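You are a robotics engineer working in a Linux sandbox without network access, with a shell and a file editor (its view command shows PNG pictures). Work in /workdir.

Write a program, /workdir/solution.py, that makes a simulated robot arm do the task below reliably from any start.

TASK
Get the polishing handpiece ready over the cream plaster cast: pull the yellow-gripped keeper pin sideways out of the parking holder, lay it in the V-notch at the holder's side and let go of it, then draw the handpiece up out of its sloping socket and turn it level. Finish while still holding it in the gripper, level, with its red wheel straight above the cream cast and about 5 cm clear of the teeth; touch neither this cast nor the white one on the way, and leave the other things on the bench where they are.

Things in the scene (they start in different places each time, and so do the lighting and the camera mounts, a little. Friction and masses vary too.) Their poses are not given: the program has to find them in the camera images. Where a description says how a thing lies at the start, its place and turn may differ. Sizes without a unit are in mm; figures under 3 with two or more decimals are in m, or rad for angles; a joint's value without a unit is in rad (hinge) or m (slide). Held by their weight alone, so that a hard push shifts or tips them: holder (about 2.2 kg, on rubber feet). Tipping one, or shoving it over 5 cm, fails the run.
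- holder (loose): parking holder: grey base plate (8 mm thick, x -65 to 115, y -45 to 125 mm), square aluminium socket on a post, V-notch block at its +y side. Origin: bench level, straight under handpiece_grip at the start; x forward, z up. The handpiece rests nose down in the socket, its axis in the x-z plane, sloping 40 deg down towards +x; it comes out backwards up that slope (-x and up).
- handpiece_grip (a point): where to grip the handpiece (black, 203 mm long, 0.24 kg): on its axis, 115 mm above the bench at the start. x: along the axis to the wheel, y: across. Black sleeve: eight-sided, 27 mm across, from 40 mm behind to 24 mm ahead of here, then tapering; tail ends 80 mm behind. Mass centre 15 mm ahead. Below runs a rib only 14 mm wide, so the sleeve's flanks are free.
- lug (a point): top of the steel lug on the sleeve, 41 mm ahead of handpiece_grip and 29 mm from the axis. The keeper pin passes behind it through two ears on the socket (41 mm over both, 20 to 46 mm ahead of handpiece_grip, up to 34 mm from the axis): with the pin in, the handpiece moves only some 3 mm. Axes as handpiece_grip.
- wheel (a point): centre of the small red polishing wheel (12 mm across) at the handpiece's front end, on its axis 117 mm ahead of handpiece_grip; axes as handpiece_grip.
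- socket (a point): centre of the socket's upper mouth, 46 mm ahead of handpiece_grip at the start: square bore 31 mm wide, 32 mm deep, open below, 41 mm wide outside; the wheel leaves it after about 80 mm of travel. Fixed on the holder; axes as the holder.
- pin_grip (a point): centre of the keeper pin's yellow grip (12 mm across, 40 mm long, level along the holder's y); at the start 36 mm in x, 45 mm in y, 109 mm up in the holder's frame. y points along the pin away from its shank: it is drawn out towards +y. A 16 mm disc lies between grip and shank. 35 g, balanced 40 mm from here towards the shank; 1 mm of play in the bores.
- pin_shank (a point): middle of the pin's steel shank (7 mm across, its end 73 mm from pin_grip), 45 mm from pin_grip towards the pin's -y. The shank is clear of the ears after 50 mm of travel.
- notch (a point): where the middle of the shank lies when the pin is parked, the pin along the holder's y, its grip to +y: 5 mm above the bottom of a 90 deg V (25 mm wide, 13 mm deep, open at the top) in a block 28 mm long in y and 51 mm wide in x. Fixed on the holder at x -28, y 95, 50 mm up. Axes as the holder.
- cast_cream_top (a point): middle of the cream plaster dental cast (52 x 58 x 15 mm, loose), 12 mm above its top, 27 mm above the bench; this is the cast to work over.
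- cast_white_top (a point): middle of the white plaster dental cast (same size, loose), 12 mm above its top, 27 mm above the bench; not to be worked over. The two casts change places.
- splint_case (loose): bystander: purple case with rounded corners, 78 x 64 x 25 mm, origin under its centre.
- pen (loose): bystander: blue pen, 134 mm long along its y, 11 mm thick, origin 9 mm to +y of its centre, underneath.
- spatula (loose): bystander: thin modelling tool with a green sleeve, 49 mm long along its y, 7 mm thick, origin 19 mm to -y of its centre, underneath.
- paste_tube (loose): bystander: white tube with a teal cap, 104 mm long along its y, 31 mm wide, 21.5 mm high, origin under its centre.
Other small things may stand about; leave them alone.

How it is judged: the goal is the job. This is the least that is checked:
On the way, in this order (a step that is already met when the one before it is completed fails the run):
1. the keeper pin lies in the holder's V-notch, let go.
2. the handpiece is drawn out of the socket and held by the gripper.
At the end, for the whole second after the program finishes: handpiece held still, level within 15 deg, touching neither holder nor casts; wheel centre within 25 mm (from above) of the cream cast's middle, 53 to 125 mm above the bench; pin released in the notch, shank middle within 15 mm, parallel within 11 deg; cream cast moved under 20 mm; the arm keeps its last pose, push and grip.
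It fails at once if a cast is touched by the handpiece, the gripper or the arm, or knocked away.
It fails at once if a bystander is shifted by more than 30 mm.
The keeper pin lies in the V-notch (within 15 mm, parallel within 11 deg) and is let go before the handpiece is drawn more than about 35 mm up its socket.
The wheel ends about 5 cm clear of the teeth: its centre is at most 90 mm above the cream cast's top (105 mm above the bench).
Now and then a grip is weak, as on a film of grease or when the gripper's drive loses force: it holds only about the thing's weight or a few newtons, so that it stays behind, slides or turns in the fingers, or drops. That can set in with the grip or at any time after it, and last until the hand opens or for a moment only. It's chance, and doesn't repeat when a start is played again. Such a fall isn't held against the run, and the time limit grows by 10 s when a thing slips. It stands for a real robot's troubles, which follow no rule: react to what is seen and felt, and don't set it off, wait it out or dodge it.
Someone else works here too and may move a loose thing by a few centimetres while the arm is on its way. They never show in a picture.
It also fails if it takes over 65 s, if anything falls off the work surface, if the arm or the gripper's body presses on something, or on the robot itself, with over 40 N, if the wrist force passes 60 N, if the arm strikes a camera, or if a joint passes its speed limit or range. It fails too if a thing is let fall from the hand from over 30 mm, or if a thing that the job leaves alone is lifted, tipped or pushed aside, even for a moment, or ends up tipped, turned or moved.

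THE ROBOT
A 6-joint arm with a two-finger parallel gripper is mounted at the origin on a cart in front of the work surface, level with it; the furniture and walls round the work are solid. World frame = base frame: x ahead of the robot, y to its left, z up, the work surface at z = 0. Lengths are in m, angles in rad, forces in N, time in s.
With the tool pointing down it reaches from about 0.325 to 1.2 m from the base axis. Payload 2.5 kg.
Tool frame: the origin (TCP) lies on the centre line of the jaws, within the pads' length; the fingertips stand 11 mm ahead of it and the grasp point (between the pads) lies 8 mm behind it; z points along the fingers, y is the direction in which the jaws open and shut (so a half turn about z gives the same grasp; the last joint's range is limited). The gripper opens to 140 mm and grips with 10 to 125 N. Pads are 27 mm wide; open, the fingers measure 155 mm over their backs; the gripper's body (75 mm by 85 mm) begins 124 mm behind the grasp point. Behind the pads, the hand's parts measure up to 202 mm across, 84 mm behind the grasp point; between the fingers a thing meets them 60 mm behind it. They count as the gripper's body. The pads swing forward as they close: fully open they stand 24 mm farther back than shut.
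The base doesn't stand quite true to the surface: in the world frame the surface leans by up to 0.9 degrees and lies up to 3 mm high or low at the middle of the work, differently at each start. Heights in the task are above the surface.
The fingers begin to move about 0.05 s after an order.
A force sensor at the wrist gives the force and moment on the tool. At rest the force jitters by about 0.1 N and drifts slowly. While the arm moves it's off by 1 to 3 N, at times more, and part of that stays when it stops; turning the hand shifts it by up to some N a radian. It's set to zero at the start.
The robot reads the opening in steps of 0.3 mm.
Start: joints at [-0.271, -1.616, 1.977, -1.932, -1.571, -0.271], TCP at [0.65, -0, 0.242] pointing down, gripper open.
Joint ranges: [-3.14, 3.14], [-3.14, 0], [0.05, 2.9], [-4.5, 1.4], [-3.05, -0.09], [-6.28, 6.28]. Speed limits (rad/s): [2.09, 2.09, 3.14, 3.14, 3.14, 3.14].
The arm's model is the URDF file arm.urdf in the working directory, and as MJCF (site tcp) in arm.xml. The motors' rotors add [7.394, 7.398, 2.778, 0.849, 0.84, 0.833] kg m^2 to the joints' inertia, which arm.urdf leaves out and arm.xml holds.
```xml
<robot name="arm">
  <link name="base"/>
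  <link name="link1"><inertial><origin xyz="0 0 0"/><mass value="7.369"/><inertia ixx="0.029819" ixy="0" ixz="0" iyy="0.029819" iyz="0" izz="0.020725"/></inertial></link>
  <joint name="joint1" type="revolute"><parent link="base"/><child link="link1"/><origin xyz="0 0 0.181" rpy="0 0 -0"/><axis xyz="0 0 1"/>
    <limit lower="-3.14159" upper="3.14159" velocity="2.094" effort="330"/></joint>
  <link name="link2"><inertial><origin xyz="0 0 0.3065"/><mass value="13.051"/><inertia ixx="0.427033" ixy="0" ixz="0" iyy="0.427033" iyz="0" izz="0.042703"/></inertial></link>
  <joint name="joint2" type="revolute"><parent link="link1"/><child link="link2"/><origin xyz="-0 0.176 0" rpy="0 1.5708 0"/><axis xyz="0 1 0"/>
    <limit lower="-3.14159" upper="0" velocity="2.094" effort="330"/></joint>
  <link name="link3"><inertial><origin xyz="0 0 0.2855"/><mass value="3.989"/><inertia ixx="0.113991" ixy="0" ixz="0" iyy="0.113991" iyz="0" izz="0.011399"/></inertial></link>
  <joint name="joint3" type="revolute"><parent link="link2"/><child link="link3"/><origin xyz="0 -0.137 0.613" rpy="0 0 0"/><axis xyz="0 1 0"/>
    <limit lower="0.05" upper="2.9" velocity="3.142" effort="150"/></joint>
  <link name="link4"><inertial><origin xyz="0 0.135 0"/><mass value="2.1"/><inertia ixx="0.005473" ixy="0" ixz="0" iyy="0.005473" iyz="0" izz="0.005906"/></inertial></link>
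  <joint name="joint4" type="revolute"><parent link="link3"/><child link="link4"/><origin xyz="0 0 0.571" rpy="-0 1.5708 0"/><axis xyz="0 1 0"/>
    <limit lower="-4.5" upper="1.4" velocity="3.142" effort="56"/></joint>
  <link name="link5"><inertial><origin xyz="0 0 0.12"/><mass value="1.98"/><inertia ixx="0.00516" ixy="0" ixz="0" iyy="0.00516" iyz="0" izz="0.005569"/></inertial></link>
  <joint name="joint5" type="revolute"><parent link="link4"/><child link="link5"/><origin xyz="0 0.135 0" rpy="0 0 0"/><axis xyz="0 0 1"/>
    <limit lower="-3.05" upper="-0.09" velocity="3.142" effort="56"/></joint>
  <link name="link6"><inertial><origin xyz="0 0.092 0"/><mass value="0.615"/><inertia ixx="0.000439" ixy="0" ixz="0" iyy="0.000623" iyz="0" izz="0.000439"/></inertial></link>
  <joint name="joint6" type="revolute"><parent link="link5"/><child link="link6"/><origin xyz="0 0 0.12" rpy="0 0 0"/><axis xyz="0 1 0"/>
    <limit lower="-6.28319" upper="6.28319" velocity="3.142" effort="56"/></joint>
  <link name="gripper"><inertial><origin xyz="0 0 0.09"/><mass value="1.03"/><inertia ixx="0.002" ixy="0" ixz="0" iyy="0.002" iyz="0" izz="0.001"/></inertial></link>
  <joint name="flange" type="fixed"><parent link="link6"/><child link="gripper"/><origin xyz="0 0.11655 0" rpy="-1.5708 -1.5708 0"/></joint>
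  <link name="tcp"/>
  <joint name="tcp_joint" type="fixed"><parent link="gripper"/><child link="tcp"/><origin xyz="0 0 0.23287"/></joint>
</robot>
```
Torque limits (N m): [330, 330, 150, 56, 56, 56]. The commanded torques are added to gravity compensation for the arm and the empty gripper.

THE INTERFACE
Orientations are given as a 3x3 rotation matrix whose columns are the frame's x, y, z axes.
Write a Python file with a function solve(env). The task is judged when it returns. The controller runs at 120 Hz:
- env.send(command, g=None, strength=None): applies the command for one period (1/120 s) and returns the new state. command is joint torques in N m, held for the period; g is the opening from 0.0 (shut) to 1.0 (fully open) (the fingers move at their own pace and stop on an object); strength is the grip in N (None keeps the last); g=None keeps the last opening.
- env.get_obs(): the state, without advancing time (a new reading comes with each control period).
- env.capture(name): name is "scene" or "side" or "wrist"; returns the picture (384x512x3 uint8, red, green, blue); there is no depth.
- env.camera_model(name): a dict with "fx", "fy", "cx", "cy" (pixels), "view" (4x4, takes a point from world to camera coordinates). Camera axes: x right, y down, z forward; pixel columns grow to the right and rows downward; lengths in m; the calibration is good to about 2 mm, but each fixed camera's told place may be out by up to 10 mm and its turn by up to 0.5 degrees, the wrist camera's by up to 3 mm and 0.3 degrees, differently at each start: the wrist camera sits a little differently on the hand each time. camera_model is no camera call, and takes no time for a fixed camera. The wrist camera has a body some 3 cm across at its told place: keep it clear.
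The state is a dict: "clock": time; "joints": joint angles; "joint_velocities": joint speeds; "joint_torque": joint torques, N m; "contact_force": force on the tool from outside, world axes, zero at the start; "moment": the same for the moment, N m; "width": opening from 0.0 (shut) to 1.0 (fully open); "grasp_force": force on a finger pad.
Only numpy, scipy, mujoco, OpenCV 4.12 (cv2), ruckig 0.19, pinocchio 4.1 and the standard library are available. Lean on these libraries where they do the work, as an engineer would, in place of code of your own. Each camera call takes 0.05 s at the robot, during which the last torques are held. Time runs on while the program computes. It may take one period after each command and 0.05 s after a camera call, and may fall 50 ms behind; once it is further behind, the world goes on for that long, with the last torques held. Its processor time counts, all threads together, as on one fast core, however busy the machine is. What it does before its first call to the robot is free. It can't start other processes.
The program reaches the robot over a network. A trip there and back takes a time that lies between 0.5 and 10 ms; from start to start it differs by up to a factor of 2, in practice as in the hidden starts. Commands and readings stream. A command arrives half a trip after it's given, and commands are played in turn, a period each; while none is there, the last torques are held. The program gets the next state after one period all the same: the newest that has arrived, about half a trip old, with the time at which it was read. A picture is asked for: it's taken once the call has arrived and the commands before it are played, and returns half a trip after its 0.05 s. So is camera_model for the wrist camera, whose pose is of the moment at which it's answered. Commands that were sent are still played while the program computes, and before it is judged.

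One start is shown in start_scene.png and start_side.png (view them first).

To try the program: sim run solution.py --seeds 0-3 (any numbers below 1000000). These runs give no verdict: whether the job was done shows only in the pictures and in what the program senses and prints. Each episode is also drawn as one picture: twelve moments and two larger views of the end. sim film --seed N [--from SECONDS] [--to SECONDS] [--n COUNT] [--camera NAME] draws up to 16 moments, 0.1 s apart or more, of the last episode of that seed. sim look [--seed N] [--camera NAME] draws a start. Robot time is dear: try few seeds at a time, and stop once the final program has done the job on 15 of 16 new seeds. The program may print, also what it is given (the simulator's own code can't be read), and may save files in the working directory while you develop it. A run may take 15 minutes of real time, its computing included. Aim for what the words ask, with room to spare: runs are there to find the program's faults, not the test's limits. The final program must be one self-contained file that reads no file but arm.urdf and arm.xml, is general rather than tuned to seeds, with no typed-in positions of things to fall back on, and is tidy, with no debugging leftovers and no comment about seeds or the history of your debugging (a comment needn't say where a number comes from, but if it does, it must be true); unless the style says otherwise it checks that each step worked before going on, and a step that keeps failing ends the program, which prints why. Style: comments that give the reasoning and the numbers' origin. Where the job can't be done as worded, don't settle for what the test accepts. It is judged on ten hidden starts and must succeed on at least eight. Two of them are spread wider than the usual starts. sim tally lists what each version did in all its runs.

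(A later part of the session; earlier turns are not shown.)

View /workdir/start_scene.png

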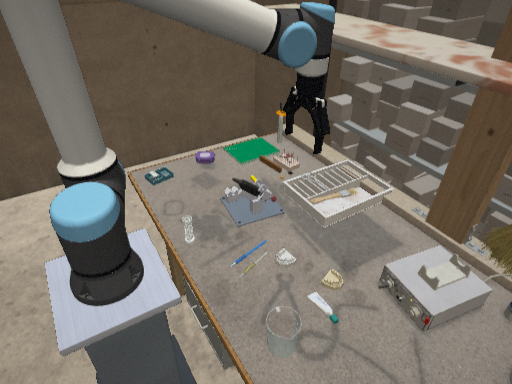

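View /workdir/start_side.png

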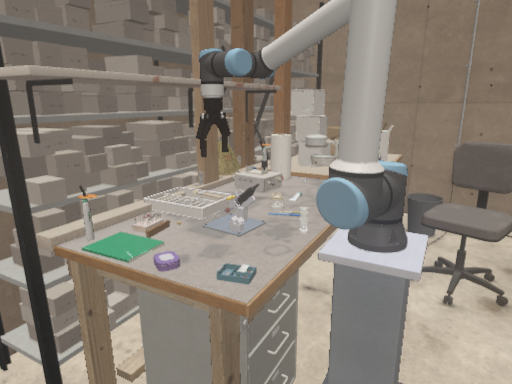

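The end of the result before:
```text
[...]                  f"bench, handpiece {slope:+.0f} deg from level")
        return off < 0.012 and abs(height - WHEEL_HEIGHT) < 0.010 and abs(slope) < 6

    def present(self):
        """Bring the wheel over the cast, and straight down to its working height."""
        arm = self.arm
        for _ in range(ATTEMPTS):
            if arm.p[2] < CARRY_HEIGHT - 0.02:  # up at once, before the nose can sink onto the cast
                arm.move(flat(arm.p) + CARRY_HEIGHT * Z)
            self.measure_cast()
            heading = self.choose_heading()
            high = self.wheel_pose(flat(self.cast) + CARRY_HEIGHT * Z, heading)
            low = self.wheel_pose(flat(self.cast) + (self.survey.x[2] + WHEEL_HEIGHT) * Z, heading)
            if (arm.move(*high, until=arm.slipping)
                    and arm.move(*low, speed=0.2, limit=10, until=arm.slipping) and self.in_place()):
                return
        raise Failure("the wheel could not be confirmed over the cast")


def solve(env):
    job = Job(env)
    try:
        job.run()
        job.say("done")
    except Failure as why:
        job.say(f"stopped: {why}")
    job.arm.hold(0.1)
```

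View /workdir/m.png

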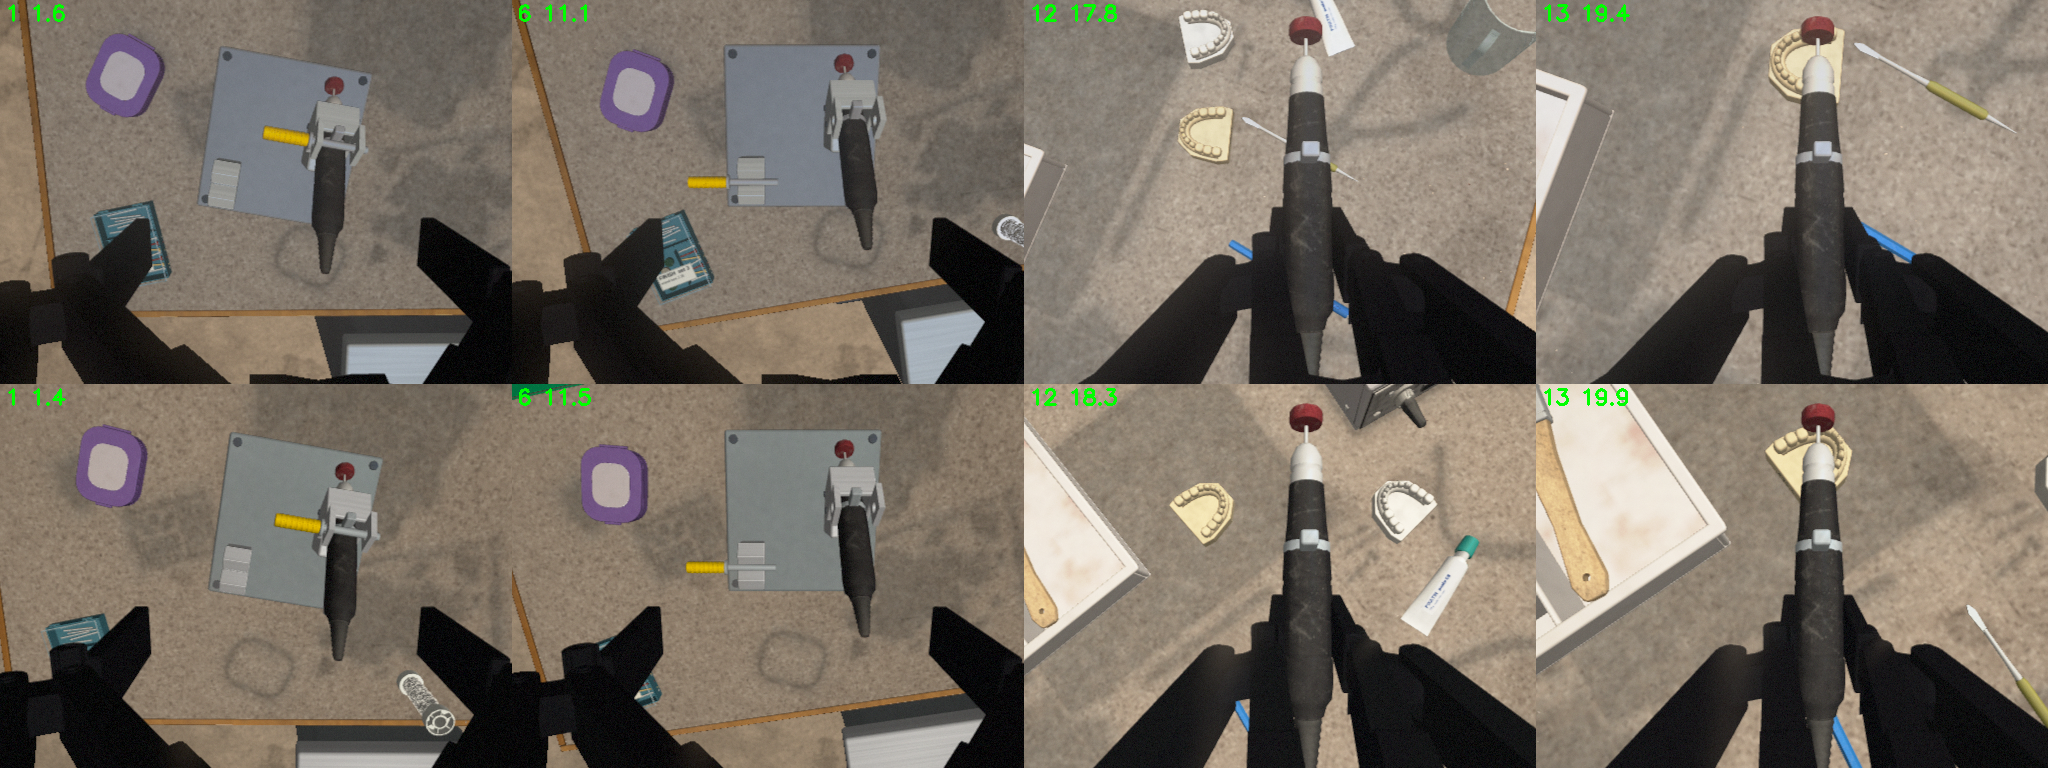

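```bash
cd /workdir; python - <<'E'
from dev.ed import edit
edit([
('def half_hidden_cast','def free_strip','''def cast_still_at(view, middle):
    """Whether what shows of the cast beside the handpiece lies within the cast's radius of `middle`.
    Its corners are at most 39 mm out (task), so a move of a few cm shows."""
    colours, places = view.top_down(middle, 0.15)
    radii = [np.linalg.norm(part.pixels * CELL - 0.15, axis=1)
             for part in blobs(morph(cream_mask(colours), cv2.MORPH_OPEN, 3), 50, 1200)]
    radii = [r for r in radii if r.min() < 0.035]
    return bool(radii) and np.percentile(np.concatenate(radii), 95) < 0.039


'''),
("colours, places = view.top_down(middle, 0.15)","colours, _ = view.top_down(middle, 0.15)"),
('''def cast_sized(patch):
    """The cast is 52 x 58 mm (task), with one end rounded."""
    return 0.0014 < patch.area * CELL ** 2 < 0.0045 and patch.length < 1.5 * patch.width


''',''),
('''            if cast_sized(whole) and np.percentile''','''            # The cast is 52 x 58 mm (task), with one end rounded.
            cast_sized = 0.0014 < whole.area * CELL ** 2 < 0.0045 and whole.length < 1.5 * whole.width
            if cast_sized and np.percentile'''),
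('''        wheel, cast = self.wheel_in_hand(view), half_hidden_cast(view, self.cast)
''','''        wheel, cast_there = self.wheel_in_hand(view), cast_still_at(view, self.cast)
'''),
("if wheel is None or cast is None or arm.slipping():","if wheel is None or not cast_there or arm.slipping():"),
("flat(place - cast)","flat(place - self.cast)"),
("a weak one a third of it or less","a weak one about a third of it or less"),
("Screw heads, 9 mm across,","Screw heads, about 9 mm across,"),
("screws score 8 or more, the bench's grain under 3","screws score about 10, the bench's grain about 3 at most"),
('    def take_pin(self','    def pull_pin','''    def approach_loose_pin(self, view, gap):
        """Find a pin that lies loose and lower the jaws round it. Returns its grip's centre and
        the direction of its shank."""
        (a, b), views = self.locate(pin_ends, "pin", view)
        centre = (a + b) / 2
        shank = max((unit(b - a), unit(a - b)),
                    key=lambda d: sum(shank_contrast(v, centre, d, 0.028) for v in views))
        self.say(f"pin lies loose at {centre.round(3)}, shank towards {shank.round(2)}")
        pad = np.outer([-0.0135, 0, 0.0135], unit(flat(shank))) - 0.011 * Z  # fingertip edge (task)

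        def cost(step):  # the pin often leans on the V block: keep the fingertips 5 mm from that
            room = box_distance(self.survey.local(centre + step * shank + pad), BLOCK).min()
            return abs(step) + 10 * max(0, 0.005 - room)

        self.approach_loose(centre + min(np.arange(-0.014, 0.0085, 0.001), key=cost) * shank, shank, gap)
        return centre, shank

    def back_out_pin(self, centre, shank):
        """A shank that lies under the handpiece is backed out before it is lifted."""
        arm, local = self.arm, self.survey.local
        rod, back = centre + np.outer(np.linspace(0, PIN_REACH, 8), shank), np.zeros(3)
        while box_distance(local(rod + back), UNDER_HANDPIECE).min() == 0:
            back -= 0.005 * unit(flat(shank))
        if back.any():
            by_block = local(centre)[0] < BLOCK[1, 0] + 0.025 and local(centre)[1] > 0
            rise = BLOCK[1, 2] + 0.016 - local(arm.p)[2] if by_block else 0  # fingertips over it
            arm.move(arm.p + max(rise, 0.005) * Z, speed=0.1, limit=8)
            arm.move(arm.p + back, speed=0.1, limit=8)

    def take_pin(self, view):
        """Grip the pin, camera on its shank side, and draw it if it is in the ears. Returns the grip's
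        centre in the tool frame, where its front end was seen then, and a picture of it drawn."""
        arm, survey = self.arm, self.survey
        offset = self.pin_offset(view, PIN_HOME)
        if offset is not None and -0.005 < offset < 0.02:
            # Pads 2 mm outboard leave more room beside the ears, and 4 mm deep keep a sagging pin.
            centre, gap = PIN_HOME + max(offset, 0) * Y, 0.04
            view = self.approach(centre + [0, 0.002, -0.004], -Y, 0, gap)
            centre, shank = survey.world(centre), survey.direction(-Y)
        else:
            gap = 0.03  # narrower, as there is less room down there
            centre, shank = self.approach_loose_pin(view, gap)
            view = survey.look()
        held = (centre - arm.p) @ arm.R * [1, 0, 1]
        front = self.pin_front(view)
        if front is None or not 0 < front - held[0] < PIN_GRIP_LENGTH / 2 + 0.008:
            arm.let_go(gap)
            raise Retry("it is not between the jaws")
        self.grip(PIN_FORCE, 0.012, gap)
        at = survey.local(centre)
        if np.linalg.norm((at - PIN_HOME)[[0, 2]]) < 0.025 and at[1] < PIN_FREE_Y:
            return held, front, self.pull_pin(PIN_FREE_Y - at[1], front)
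        if arm.gap > 0.012:  # the pads have the 16 mm disc, 22 mm along: levelling will turn it there
            held = held + 0.022 * (shank @ arm.R - X) * [1, 0, 1]
        self.back_out_pin(centre, shank)
        return held, front, None

'''),
('''        point = survey.world(place)
        for grip''','''        point, up = survey.world(place), survey.direction(Z)
        for grip'''),
("point, survey.direction(Z)))","point, up))"),
('''            if abs(miss[0]) < 0.004 and abs(span[0]) < 0.004 and abs(abs(span[1]) - PIN_GRIP_LENGTH) < 0.004:''','''            if max(abs(miss[0]), abs(span[0]), abs(abs(span[1]) - PIN_GRIP_LENGTH)) < 0.004:'''),
('''        if wheel is None or np.linalg.norm(wheel.centre - view.project(wheel_place)) > 0.015 * view.scale(wheel_place):''','''        scale = view.scale(wheel_place)
        if wheel is None or np.linalg.norm(wheel.centre - view.project(wheel_place)) > 0.015 * scale:'''),
("std() / view.scale(wheel_place)","std() / scale"),
])
E
awk 'length>115{print FILENAME": "FNR": "length}' solution.py; python - <<'E'
from dev.off import *
import warnings; warnings.simplefilter('ignore')
for f in sorted(glob.glob('dev/data/r*'))[2:]:
    e,arm,sv=load(f); n=len(e.pics)
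    c0=S.cream_cast(view(e,arm,sv,0),np.array([.5,-.1,0]),.55); c=S.cream_cast(view(e,arm,sv,n-2),c0,.2)
    if c is None: continue
    v=view(e,arm,sv,n-1); print(f[-10:],S.cast_still_at(v,c),[sum(S.cast_still_at(v,c+d*h) for h in S.compass(8)) for d in (.004,.015,.022,.03)],end=' | ')
E
sim run solution.py --seeds 1000-1007 | grep -v drawn
```

```text
solution.py: 1044: 116
669170.pkl True [np.int64(8), np.int64(1), np.int64(0), np.int64(1)] | 763084.pkl True [np.int64(8), np.int64(0), np.int64(0), np.int64(0)] | 764716.pkl True [np.int64(8), np.int64(1), np.int64(1), np.int64(2)] | 773147.pkl True [np.int64(8), np.int64(0), np.int64(1), np.int64(1)] | 826531.pkl True [np.int64(8), np.int64(0), np.int64(0), np.int64(0)] | 852124.pkl True [np.int64(8), np.int64(0), np.int64(1), np.int64(1)] | 882670.pkl True [np.int64(8), np.int64(0), np.int64(0), np.int64(1)] | 549691.pkl True [np.int64(8), np.int64(0), np.int64(0), np.int64(1)] | 769297.pkl True [np.int64(8), np.int64(0), np.int64(0), np.int64(1)] | 805282.pkl True [np.int64(8), np.int64(2), np.int64(1), np.int64(2)] | 988118.pkl True [np.int64(8), np.int64(2), np.int64(0), np.int64(0)] | 989335.pkl True [np.int64(8), np.int64(0), np.int64(0), np.int64(0)] | 115164.pkl True [np.int64(8), np.int64(0), np.int64(1), np.int64(1)] | 116803.pkl True [np.int64(8), np.int64(0), np.int64(1), np.int64(0)] | 168316.pkl True [np.int64(8), np.int64(0), np.int64(0), np.int64(0)] | 190259.pkl True [np.int64(8), np.int64(1), np.int64(1), np.int64(2)] | 192605.pkl True [np.int64(8), np.int64(1), np.int64(0), np.int64(0)] | 198164.pkl True [np.int64(8), np.int64(1), np.int64(0), np.int64(1)] | 238369.pkl True [np.int64(8), np.int64(1), np.int64(1), np.int64(1)] | 258522.pkl True [np.int64(8), np.int64(0), np.int64(0), np.int64(2)] | 261514.pkl True [np.int64(8), np.int64(1), np.int64(0), np.int64(1)] | 268532.pkl True [np.int64(8), np.int64(0), np.int64(0), np.int64(0)] | 450752.pkl True [np.int64(8), np.int64(0), np.int64(1), np.int64(1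)] | 452644.pkl True [np.int64(8), np.int64(0), np.int64(0), np.int64(0)] | 590866.pkl True [np.int64(8), np.int64(0), np.int64(0), np.int64(0)] | 612176.pkl True [np.int64(8), np.int64(0), np.int64(1), np.int64(0)] | 904730.pkl True [np.int64(8), np.int64(0), np.int64(1), np.int64(0)] | 912785.pkl True [np.int64(8), np.int64(2), np.int64(0), np.int64(2)] | 919437.pkl True [np.int64(8), np.int64(1), np.int64(1), np.int64(2)] | 927316.pkl True [np.int64(8), np.int64(0), np.int64(1), np.int64(0)] | seed 1000: ran (20.53 s)
  peaks (forces smoothed over 0.04 s; joint_speed as a share of its limit): {'wrist_N': 7.41, 'joint_speed': 0.57}
  printed:
      1.2 s  holder at [ 0.451 -0.003], turned -10 deg
     10.9 s  pin lies in the notch, +1 mm along it
     16.2 s  handpiece is clear and held
     19.1 s  wheel 0 mm from the cast's middle, 73 mm above the bench, handpiece +0 deg from level
     19.1 s  done
seed 1001: ran (20.72 s)
  peaks (forces smoothed over 0.04 s; joint_speed as a share of its limit): {'wrist_N': 6.84, 'joint_speed': 0.57}
  printed:
      1.4 s  holder at [0.478 0.146], turned 12 deg
     10.9 s  pin lies in the notch, +1 mm along it
     16.2 s  handpiece is clear and held
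     19.3 s  wheel 0 mm from the cast's middle, 73 mm above the bench, handpiece +0 deg from level
     19.3 s  done
seed 1002: ran (20.25 s)
  peaks (forces smoothed over 0.04 s; joint_speed as a share of its limit): {'wrist_N': 7.02, 'joint_speed': 0.7}
  printed:
      1.2 s  holder at [0.477 0.054], turned -4 deg
     10.6 s  pin lies in the notch, +1 mm along it
     15.9 s  handpiece is clear and held
     18.9 s  wheel 0 mm from the cast's middle, 73 mm above the bench, handpiece -0 deg from level
     18.9 s  done
seed 1003: ran (19.92 s)
  peaks (forces smoothed over 0.04 s; joint_speed as a share of its limit): {'wrist_N': 6.76, 'joint_speed': 0.58}
  printed:
      1.1 s  holder at [ 0.495 -0.011], turned 5 deg
     10.6 s  pin lies in the notch, +0 mm along it
     15.8 s  handpiece is clear and held
     18.5 s  wheel 1 mm from the cast's middle, 73 mm above the bench, handpiece +0 deg from level
     18.5 s  done
seed 1004: ran (20.37 s)
  peaks (forces smoothed over 0.04 s; joint_speed as a share of its limit): {'wrist_N': 7.47, 'joint_speed': 0.67}
  printed:
      1.2 s  holder at [0.465 0.07 ], turned -4 deg
     10.7 s  pin lies in the notch, -0 mm along it
     15.9 s  handpiece is clear and held
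     19.0 s  wheel 0 mm from the cast's middle, 73 mm above the bench, handpiece +0 deg from level
     19.0 s  done
seed 1005: ran (20.65 s)
  peaks (forces smoothed over 0.04 s; joint_speed as a share of its limit): {'wrist_N': 8.67, 'joint_speed': 0.57}
  printed:
      1.3 s  holder at [0.443 0.1  ], turned 5 deg
     10.8 s  pin lies in the notch, +1 mm along it
     16.1 s  handpiece is clear and held
     19.2 s  wheel 0 mm from the cast's middle, 73 mm above the bench, handpiece +0 deg from level
     19.2 s  done
seed 1006: ran (35.74 s)
  peaks (forces smoothed over 0.04 s; joint_speed as a share of its limit): {'wrist_N': 7.2, 'joint_speed': 0.57}
  printed:
      1.3 s  holder at [0.434 0.061], turned -9 deg
      7.6 s  pin: it did not come out with the hand
     12.3 s  pin: it did not come out with the hand
     16.9 s  pin: it did not come out with the hand
     26.0 s  pin lies in the notch, +0 mm along it
     31.3 s  handpiece is clear and held
     34.3 s  wheel 0 mm from the cast's middle, 73 mm above the bench, handpiece +0 deg from level
     34.3 s  done
seed 1007: ran (20.17 s)
  peaks (forces smoothed over 0.04 s; joint_speed as a share of its limit): {'wrist_N': 6.13, 'joint_speed': 0.56}
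  printed:
      1.2 s  holder at [0.497 0.112], turned -11 deg
     10.8 s  pin lies in the notch, +1 mm along it
     16.1 s  handpiece is clear and held
     18.8 s  wheel 0 mm from the cast's middle, 73 mm above the bench, handpiece +0 deg from level
     18.8 s  done
8 run
```

```bash
cd /workdir; sim film --seed 1006 --from 5 --to 17 --n 16 --camera wrist; sim run dev/rec.py --seeds 1006 | grep -v drawn; python dev/lg.py - '[(4.9,7.0)]' 8; ls -t pics | head -3
```

View /workdir/pics/part_4_1006.png

```text
picture: /workdir/pics/part_4_1006.png
seed 1006: ran (20.54 s)
  peaks (forces smoothed over 0.04 s; joint_speed as a share of its limit): {'wrist_N': 7.92, 'joint_speed': 0.57}
  printed:
      1.3 s  holder at [0.434 0.061], turned -9 deg
     10.8 s  pin lies in the notch, +1 mm along it
     16.1 s  handpiece is clear and held
     19.1 s  wheel 0 mm from the cast's middle, 73 mm above the bench, handpiece +0 deg from level
     19.1 s  done
    /workdir/dev/data/r219332704.pkl
1 run
4.91 [0. 0. 0.] [0. 0. 0.] [0. 0. 0.] 32.1 0.0
4.97 [0. 0. 0.] [ 0.2  0.1 -0.2] [0.01 0.02 0.  ] 15.6 0.0
5.04 [-0. -0. -0.] [ 0.3  0.2 -1.1] [-0.16  0.06  0.02] 10.7 21.4
5.11 [ 0. -0. -0.] [ 0.1  0.4 -1.2] [-0.13  0.04  0.  ] 10.7 21.4
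5.17 [ 0.  0. -0.] [ 0.2  0.5 -1. ] [-0.13  0.02  0.01] 10.7 21.4
5.24 [ 0. -0. -0.] [ 0.3  0.4 -0.9] [-0.11  0.03  0.02] 10.7 21.4
5.31 [-0.7 -0.1 -0. ] [ 2.3  0.4 -0.8] [-0.11  0.39  0.01] 10.7 21.4
5.38 [-5.1  0.   0. ] [ 1.3  0.4 -0.6] [-0.12  0.15  0.02] 10.7 21.4
5.44 [-10.5   0.    0. ] [ 0.9  0.4 -1. ] [-0.12  0.13  0.01] 10.7 21.4
5.51 [-15.9  -0.   -0.1] [ 0.1  0.2 -0.6] [-0.12  0.1   0.01] 10.7 21.4
5.58 [-21.2   0.   -0. ] [ 0.6  0.5 -1. ] [-0.1   0.14  0.  ] 10.7 21.4
5.64 [-26.5  -0.   -0. ] [ 0.7  1.3 -1.2] [-0.1   0.12  0.02] 10.7 21.4
5.71 [-31.8  -0.   -0. ] [0.4 0.1 0.1] [-0.12  0.12  0.02] 10.7 21.4
5.78 [-37.2   0.   -0. ] [ 0.6  0.5 -0.9] [-0.09  0.11  0.01] 10.7 21.4
5.84 [-42.5  -0.   -0. ] [ 1.1  1.1 -0.8] [-0.1   0.11  0.02] 10.7 21.4
5.91 [-47.8   0.   -0. ] [ 0.9 -0.1 -0.5] [-0.04  0.11  0.01] 10.7 21.3
5.97 [-53.2   0.   -0. ] [ 0.  -0.1  0.2] [-0.02 -0.01  0.  ] 10.7 21.3
6.04 [-58.6   0.1   0. ] [-0.3 -0.1  0.2] [ 0.04 -0.08 -0.  ] 10.7 21.3
6.11 [-62.    0.1   0. ] [-1.2  0.2  0. ] [-0.   -0.24  0.01] 10.7 21.3
6.17 [-62.1   0.1   0.1] [0.2 0.1 0.6] [ 0.03 -0.   -0.01] 10.7 21.3
6.24 [-62.    0.1   0. ] [ 0.2 -0.   0.4] [-0. -0. -0.] 10.7 21.3
6.31 [-62.    0.1   0.1] [0.3 0.  0.5] [ 0.  0. -0.] 10.7 21.3
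6.42 [-62.1   0.5   0.3] [ 0.8 -1.7 -0.6] [0.22 0.1  0.  ] 10.7 21.3
6.49 [-64.1   4.    2.7] [ 1.4 -3.2 -1.5] [ 0.34  0.14 -0.02] 10.7 21.3
6.56 [-68.7  12.8   8.8] [ 0.9 -1.7 -0.5] [ 0.3   0.15 -0.  ] 10.7 21.3
6.62 [-75.7  26.4  18.1] [ 0.8 -0.4 -0. ] [ 0.1   0.02 -0.  ] 10.7 21.3
6.69 [-83.6  41.7  28.6] [-0.7  1.7  1. ] [-0.13 -0.1  -0.  ] 10.7 21.3
6.76 [-90.1  54.2  37.2] [-1.1  2.   2.8] [-0.28 -0.17  0.01] 10.7 21.3
6.83 [-94.1  61.7  42.4] [-1.1  1.7  2.3] [-0.25 -0.16 -0.  ] 10.7 21.3
6.89 [-95.5  64.1  44.1] [-0.5  1.1  1. ] [-0.13 -0.09  0.01] 10.7 21.3
6.96 [-95.5  64.   44. ] [-0.1 -0.3  0.3] [0.04 0.01 0.01] 10.7 21.3

film_46_1006.png
part_4_1006.png
film_45_1007.png
```

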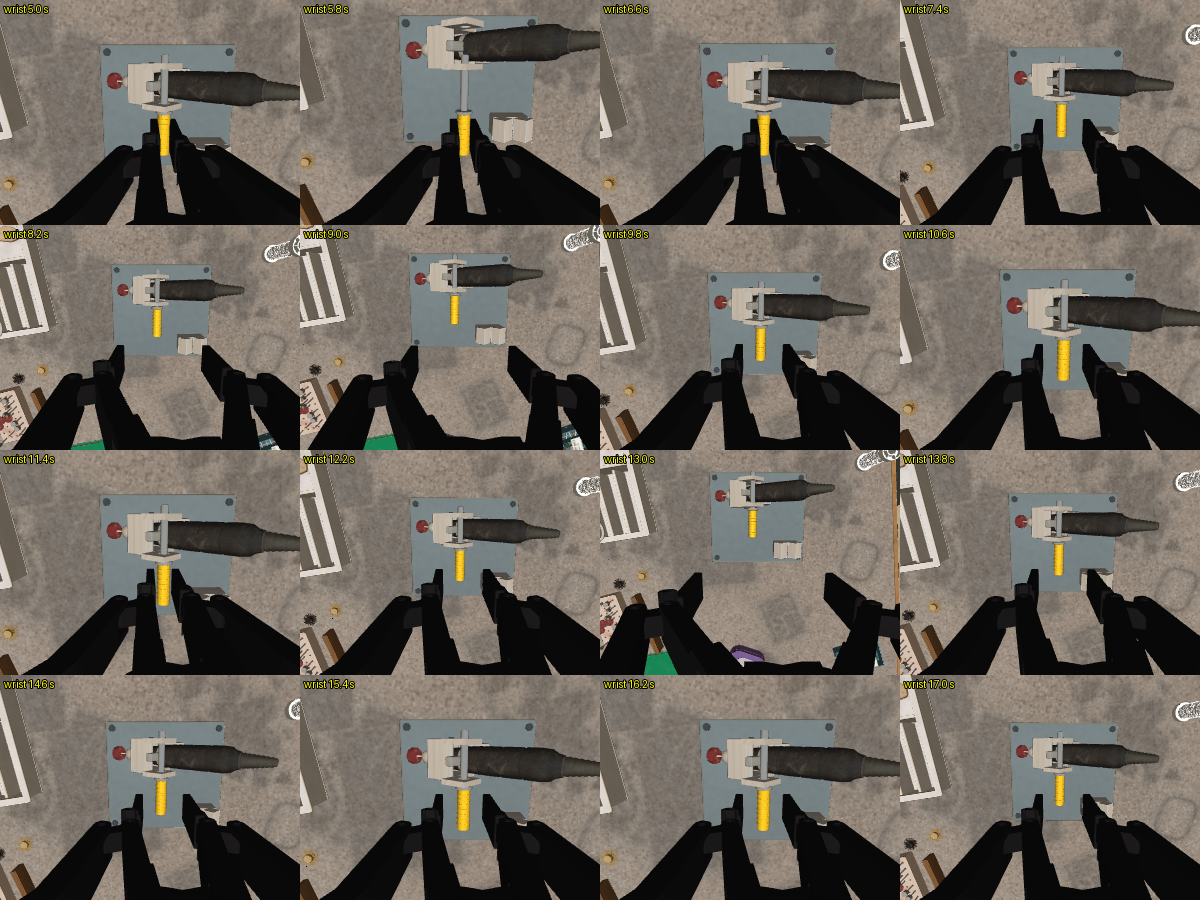

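```bash
cd /workdir; sim run solution.py --seeds 1008-1015 | grep -v drawn; sim tally solution.py; python - <<'E'
import cv2,glob,os,numpy as np
ims=[]
for s in range(1000,1016):
    fs=sorted(glob.glob(f'pics/film_*_{s}.png'),key=os.path.getmtime); im=cv2.imread(fs[0])[675:]
    side=im[200:330,730:1000]; ims.append(np.vstack([cv2.resize(im[:260,100:550],(450,260)),cv2.resize(side,(450,217))]))
cv2.imwrite('m.png',np.vstack([np.hstack(ims[i:i+4]) for i in range(0,16,4)]))
E
```

View /workdir/m.png

```text
seed 1008: ran (25.97 s)
  peaks (forces smoothed over 0.04 s; joint_speed as a share of its limit): {'wrist_N': 6.16, 'joint_speed': 0.57}
  printed:
      1.7 s  holder at [0.398 0.243], turned 17 deg
      6.8 s  pin: it did not come out with the hand
     15.9 s  pin lies in the notch, +1 mm along it
     21.2 s  handpiece is clear and held
     24.6 s  wheel 0 mm from the cast's middle, 73 mm above the bench, handpiece +0 deg from level
     24.6 s  done
seed 1009: ran (20.22 s)
  peaks (forces smoothed over 0.04 s; joint_speed as a share of its limit): {'wrist_N': 7.62, 'joint_speed': 0.65}
  printed:
      1.1 s  holder at [ 0.463 -0.032], turned -8 deg
     10.6 s  pin lies in the notch, +0 mm along it
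     15.9 s  handpiece is clear and held
     18.8 s  wheel 0 mm from the cast's middle, 73 mm above the bench, handpiece +0 deg from level
     18.8 s  done
seed 1010: ran (25.74 s)
  peaks (forces smoothed over 0.04 s; joint_speed as a share of its limit): {'wrist_N': 5.96, 'joint_speed': 0.57}
  printed:
      1.5 s  holder at [0.455 0.164], turned 17 deg
      6.6 s  pin: it did not come out with the hand
     15.7 s  pin lies in the notch, +1 mm along it
     21.0 s  handpiece is clear and held
     24.3 s  wheel 0 mm from the cast's middle, 73 mm above the bench, handpiece +0 deg from level
     24.3 s  done
seed 1011: ran (27.84 s)
  peaks (forces smoothed over 0.04 s; joint_speed as a share of its limit): {'wrist_N': 8.86, 'joint_speed': 0.56}
  printed:
      1.4 s  holder at [0.456 0.161], turned -14 deg
      7.2 s  pin: it did not come out with the hand
     18.2 s  pin lies in the notch, +2 mm along it
     23.5 s  handpiece is clear and held
     26.4 s  wheel 0 mm from the cast's middle, 73 mm above the bench, handpiece +0 deg from level
     26.4 s  done
seed 1012: ran (20.95 s)
  peaks (forces smoothed over 0.04 s; joint_speed as a share of its limit): {'wrist_N': 6.88, 'joint_speed': 0.57}
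  printed:
      1.3 s  holder at [0.477 0.105], turned 13 deg
     10.9 s  pin lies in the notch, +1 mm along it
     16.2 s  handpiece is clear and held
     19.6 s  wheel 0 mm from the cast's middle, 73 mm above the bench, handpiece +0 deg from level
     19.6 s  done
seed 1013: ran (25.56 s)
  peaks (forces smoothed over 0.04 s; joint_speed as a share of its limit): {'wrist_N': 7.76, 'joint_speed': 0.57}
  printed:
      1.3 s  holder at [0.502 0.121], turned -2 deg
     10.7 s  pin lies in the notch, +2 mm along it
     14.7 s  handpiece: it slipped and was put back in the socket
     15.8 s  pin lies in the notch, +2 mm along it
     21.1 s  handpiece is clear and held
     24.2 s  wheel 0 mm from the cast's middle, 73 mm above the bench, handpiece +0 deg from level
     24.2 s  done
seed 1014: ran (21.21 s)
  peaks (forces smoothed over 0.04 s; joint_speed as a share of its limit): {'wrist_N': 7.03, 'joint_speed': 0.58}
  printed:
      1.4 s  holder at [0.422 0.15 ], turned 17 deg
     11.3 s  pin lies in the notch, +1 mm along it
     16.6 s  handpiece is clear and held
     19.8 s  wheel 0 mm from the cast's middle, 73 mm above the bench, handpiece +0 deg from level
     19.8 s  done
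seed 1015: ran (25.24 s)
  peaks (forces smoothed over 0.04 s; joint_speed as a share of its limit): {'wrist_N': 6.05, 'joint_speed': 0.56}
  printed:
      1.5 s  holder at [0.401 0.152], turned -15 deg
      6.6 s  pin: it did not come out with the hand
     15.7 s  pin lies in the notch, +1 mm along it
     21.0 s  handpiece is clear and held
     23.8 s  wheel 0 mm from the cast's middle, 73 mm above the bench, handpiece +0 deg from level
     23.8 s  done
8 run
version 1, dev/explore.py: 1 runs, on seeds 0; peak wrist force 0 N, highest fall 0 mm, largest shift of a thing to be left alone 0 mm
version 2, dev/explore.py: 1 runs, on seeds 0; peak wrist force 1 N, highest fall 0 mm, largest shift of a thing to be left alone 0 mm
version 3, dev/rec.py: 36 runs, on seeds 1-12,20-31,52,58-59,65,1006; peak wrist force 74 N, highest fall 79 mm, largest shift of a thing to be left alone 26 mm
version 4, solution.py as it stands: 16 runs, on seeds 1000-1015; peak wrist force 9 N, highest fall 0 mm, largest shift of a thing to be left alone 0 mm
```

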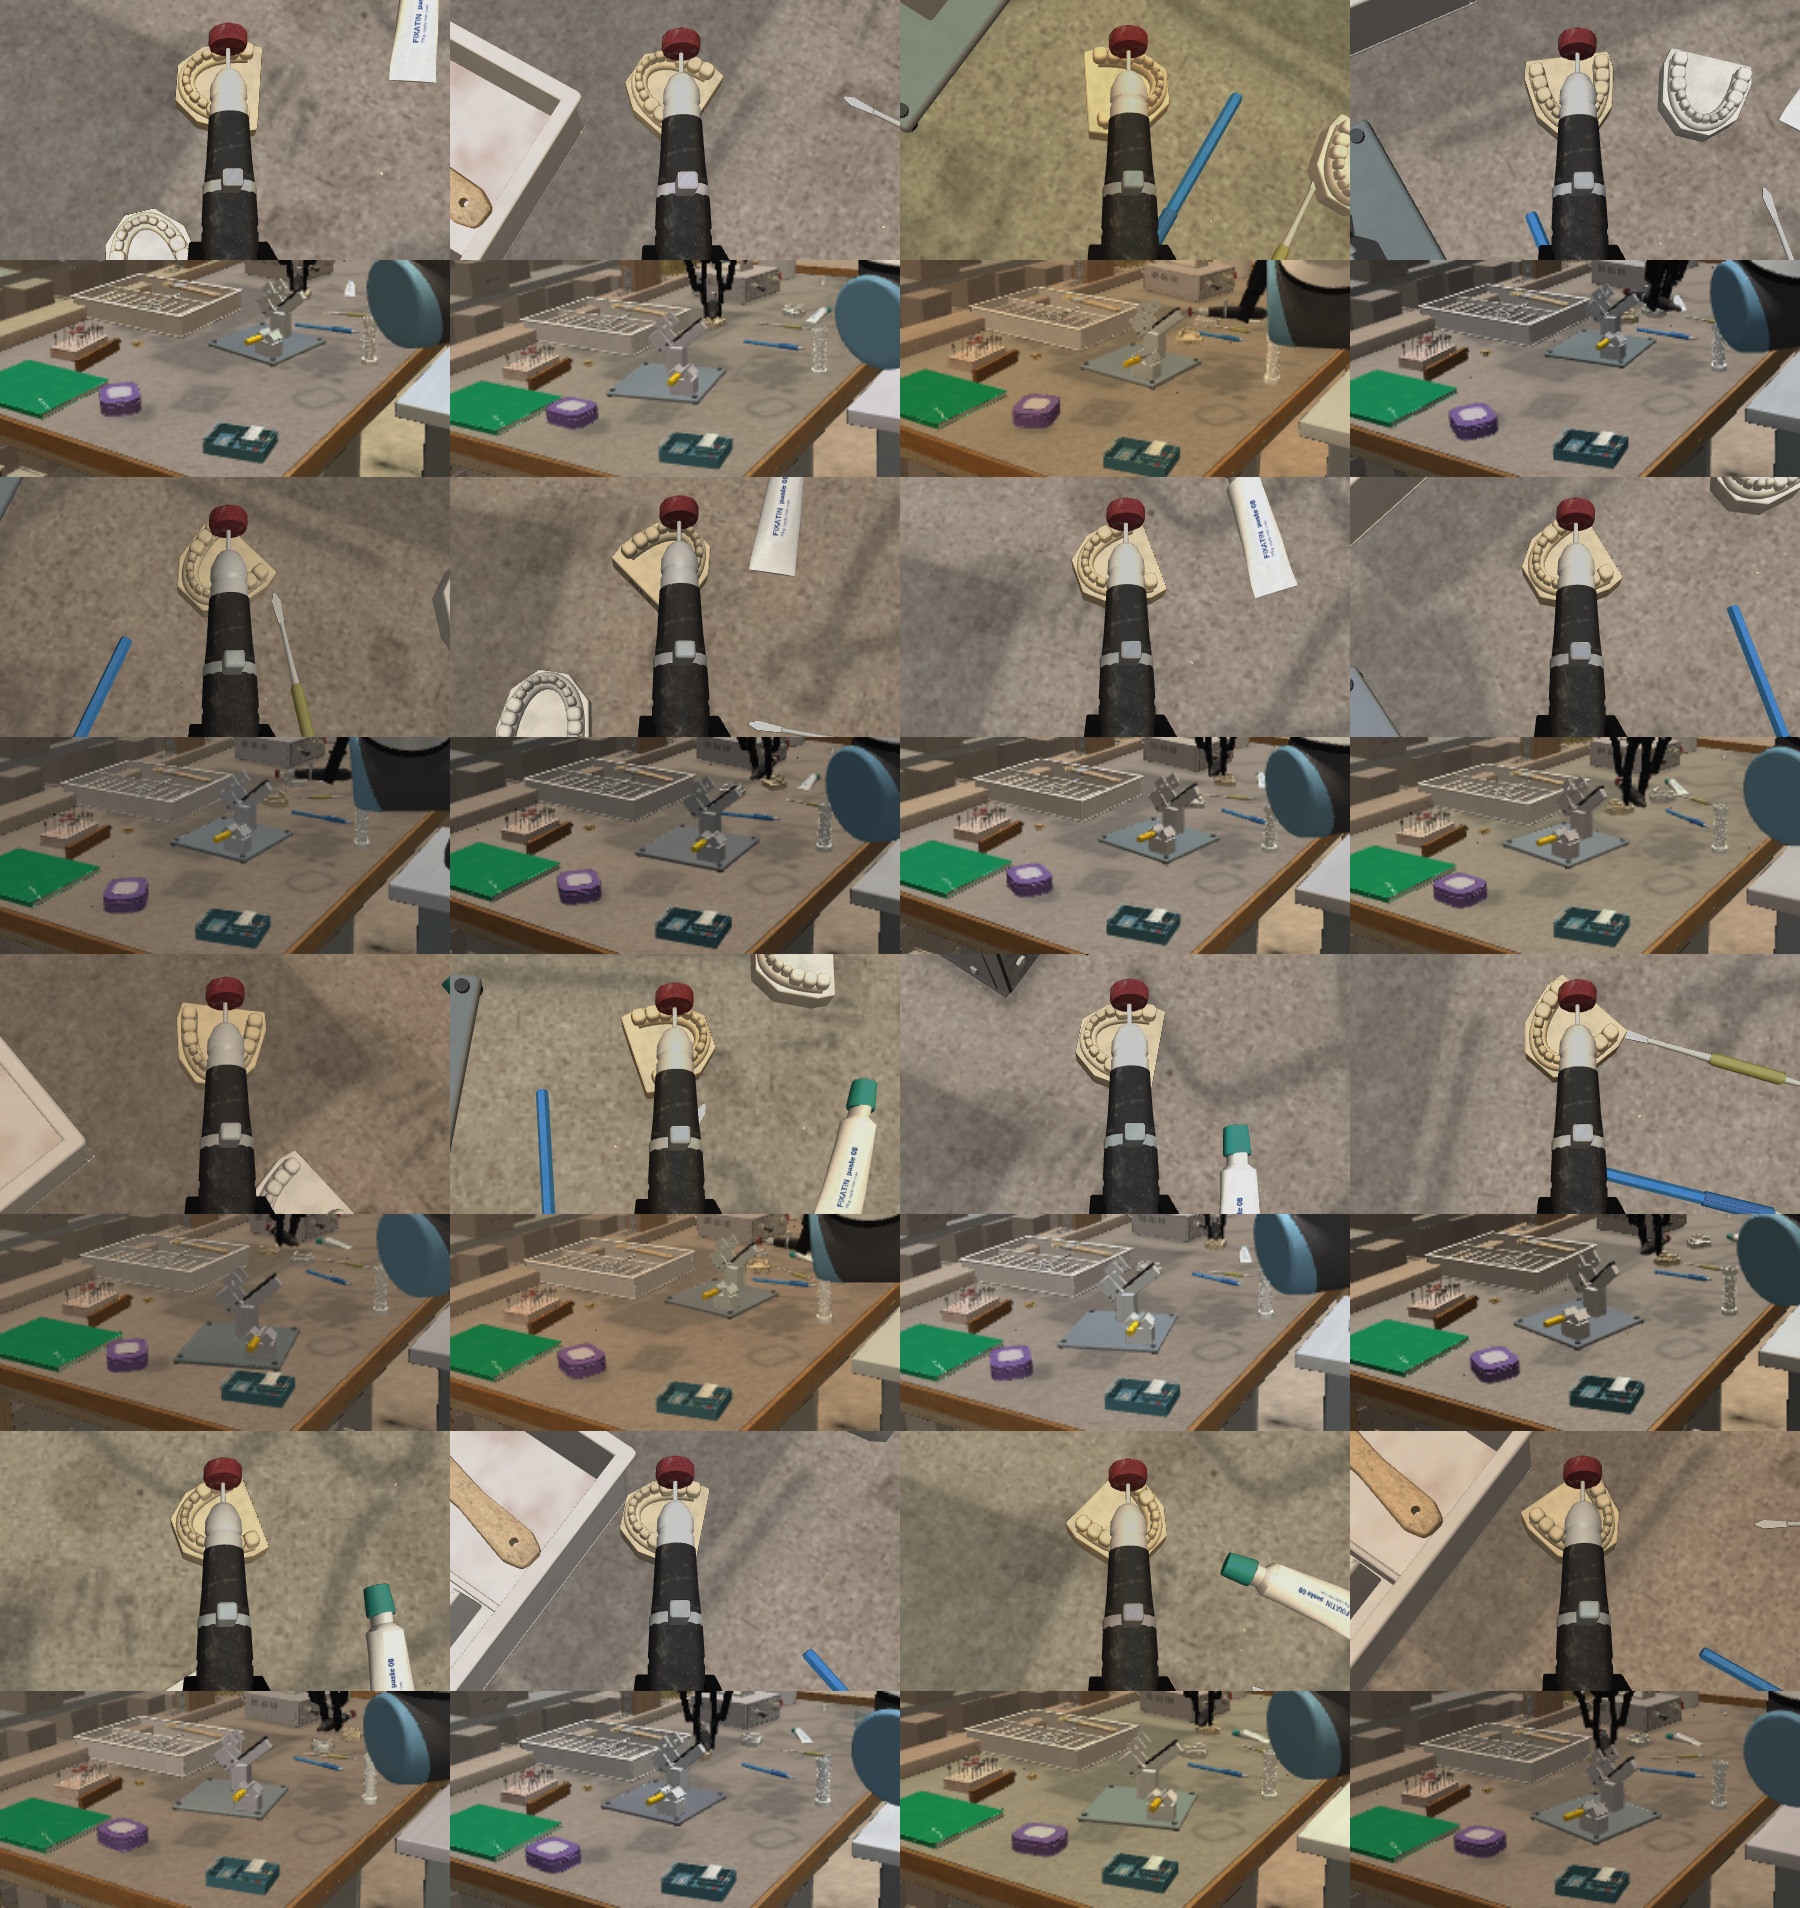

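```bash
cd /workdir; sim tally dev/rec.py | tail -5; python - <<'E'
import cv2,glob,os,numpy as np
fs=[f for f in sorted(glob.glob('pics/film_*.png'),key=os.path.getmtime) if int(f.split('_')[-1][:-4])<1000]
ims=[]
for f in fs:
    im=cv2.imread(f); a,b=im[:225,:300],im[450:675,900:1200]
    d=np.dstack([a[...,1],a[...,1],b[...,1]])[70:225,60:270].copy(); d=cv2.resize(d,None,fx=1.5,fy=1.5,interpolation=cv2.INTER_CUBIC); cv2.putText(d,f[10:-4],(3,225),0,.6,(0,255,0),2); ims.append(d)
while len(ims)%6: ims.append(ims[0]*0)
cv2.imwrite('m.png',np.vstack([np.hstack(ims[i:i+6]) for i in range(0,len(ims),6)]))
E
```

View /workdir/m.png

```text
version 1, dev/explore.py: 1 runs, on seeds 0; peak wrist force 0 N, highest fall 0 mm, largest shift of a thing to be left alone 0 mm
version 2, dev/explore.py: 1 runs, on seeds 0; peak wrist force 1 N, highest fall 0 mm, largest shift of a thing to be left alone 0 mm
version 3, dev/rec.py as it stands: 36 runs, on seeds 1-12,20-31,52,58-59,65,1006; peak wrist force 74 N, highest fall 79 mm, largest shift of a thing to be left alone 26 mm
version 4, solution.py: 16 runs, on seeds 1000-1015; peak wrist force 9 N, highest fall 0 mm, largest shift of a thing to be left alone 0 mm
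```

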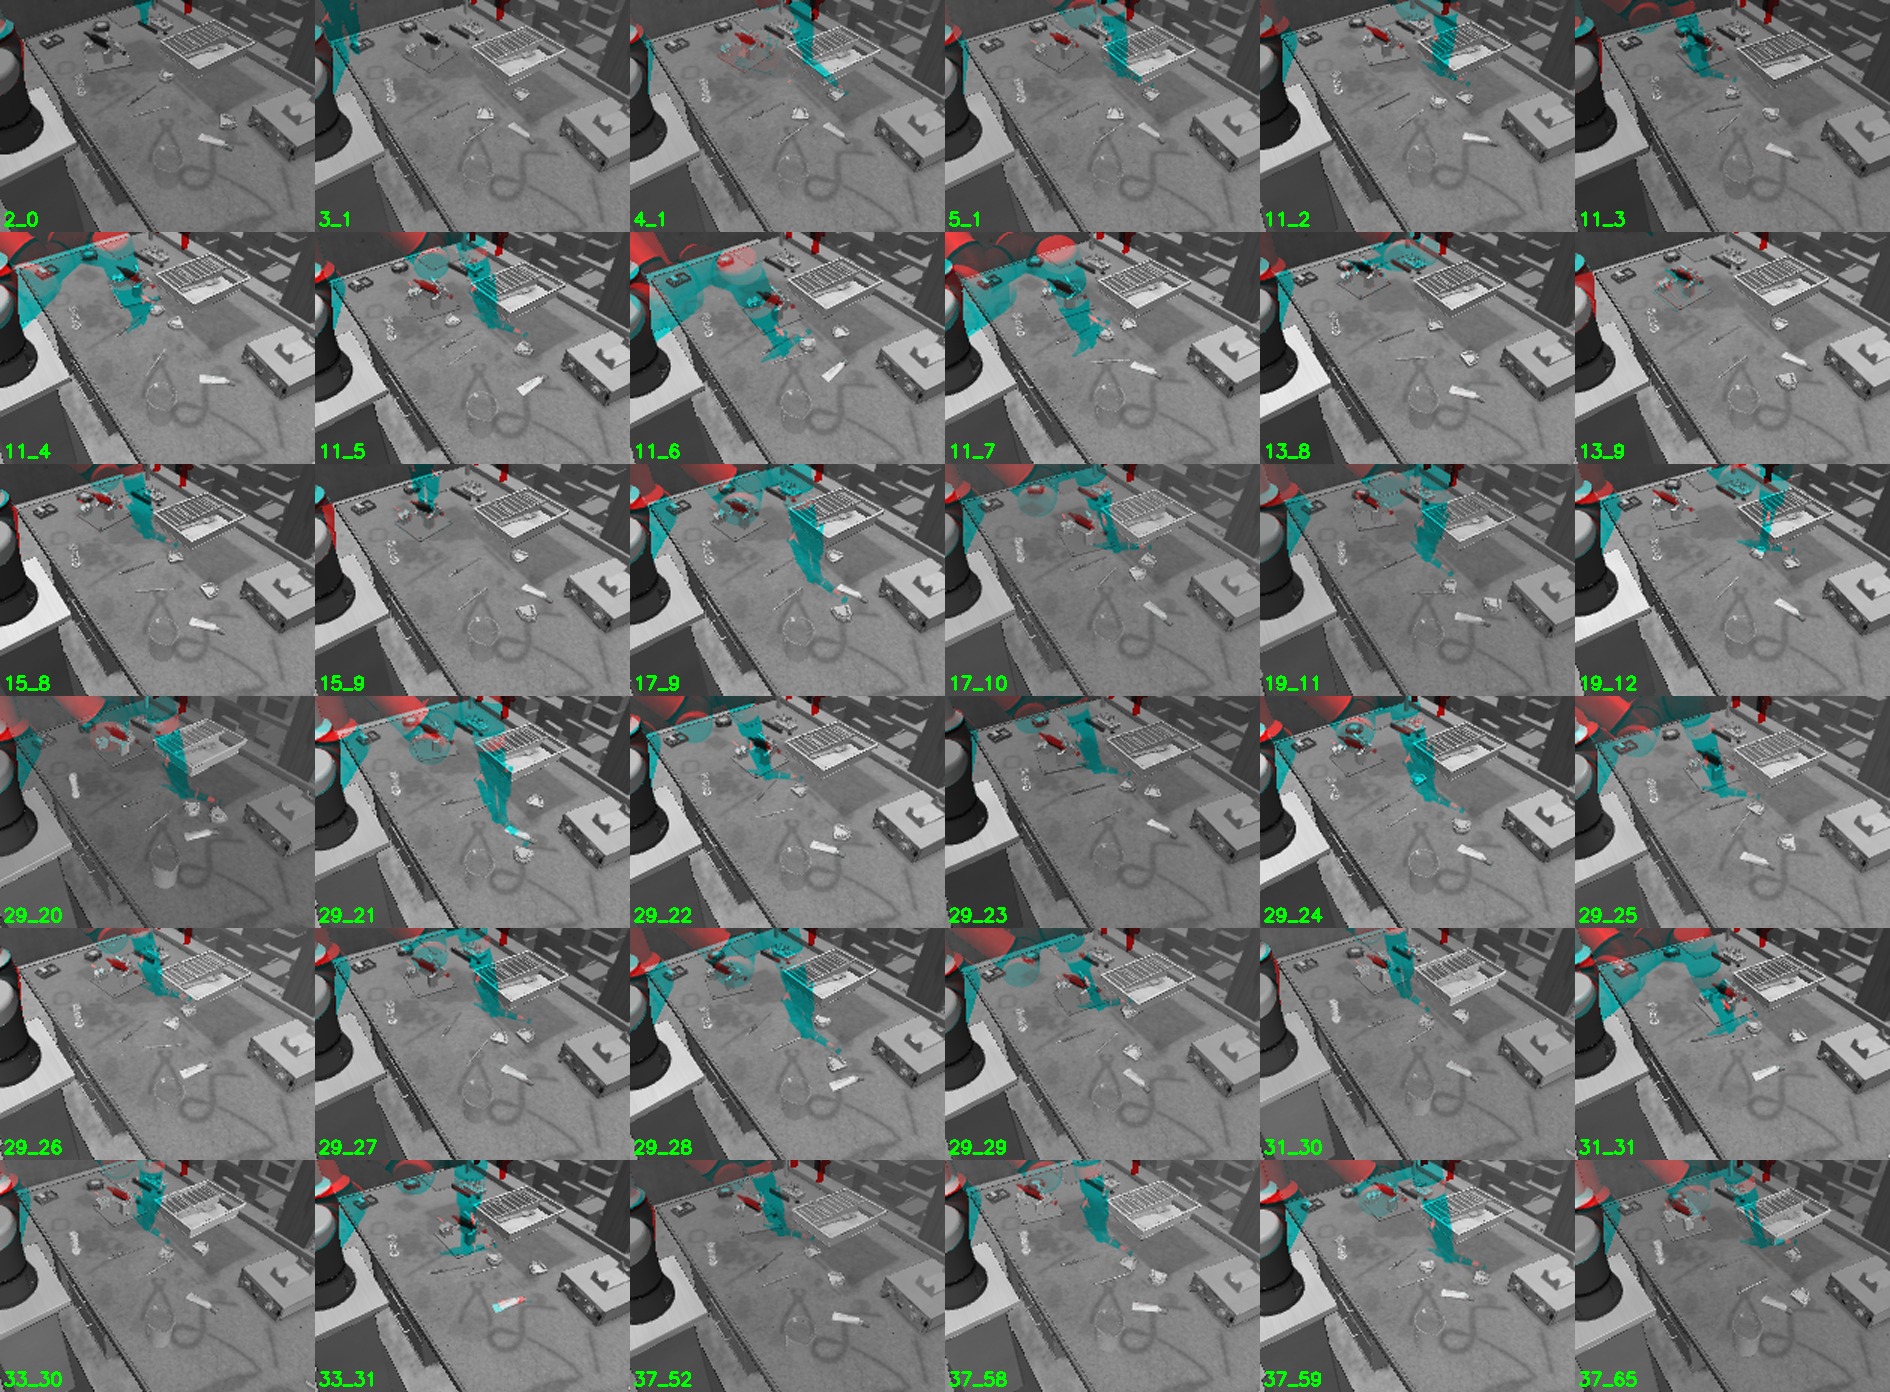

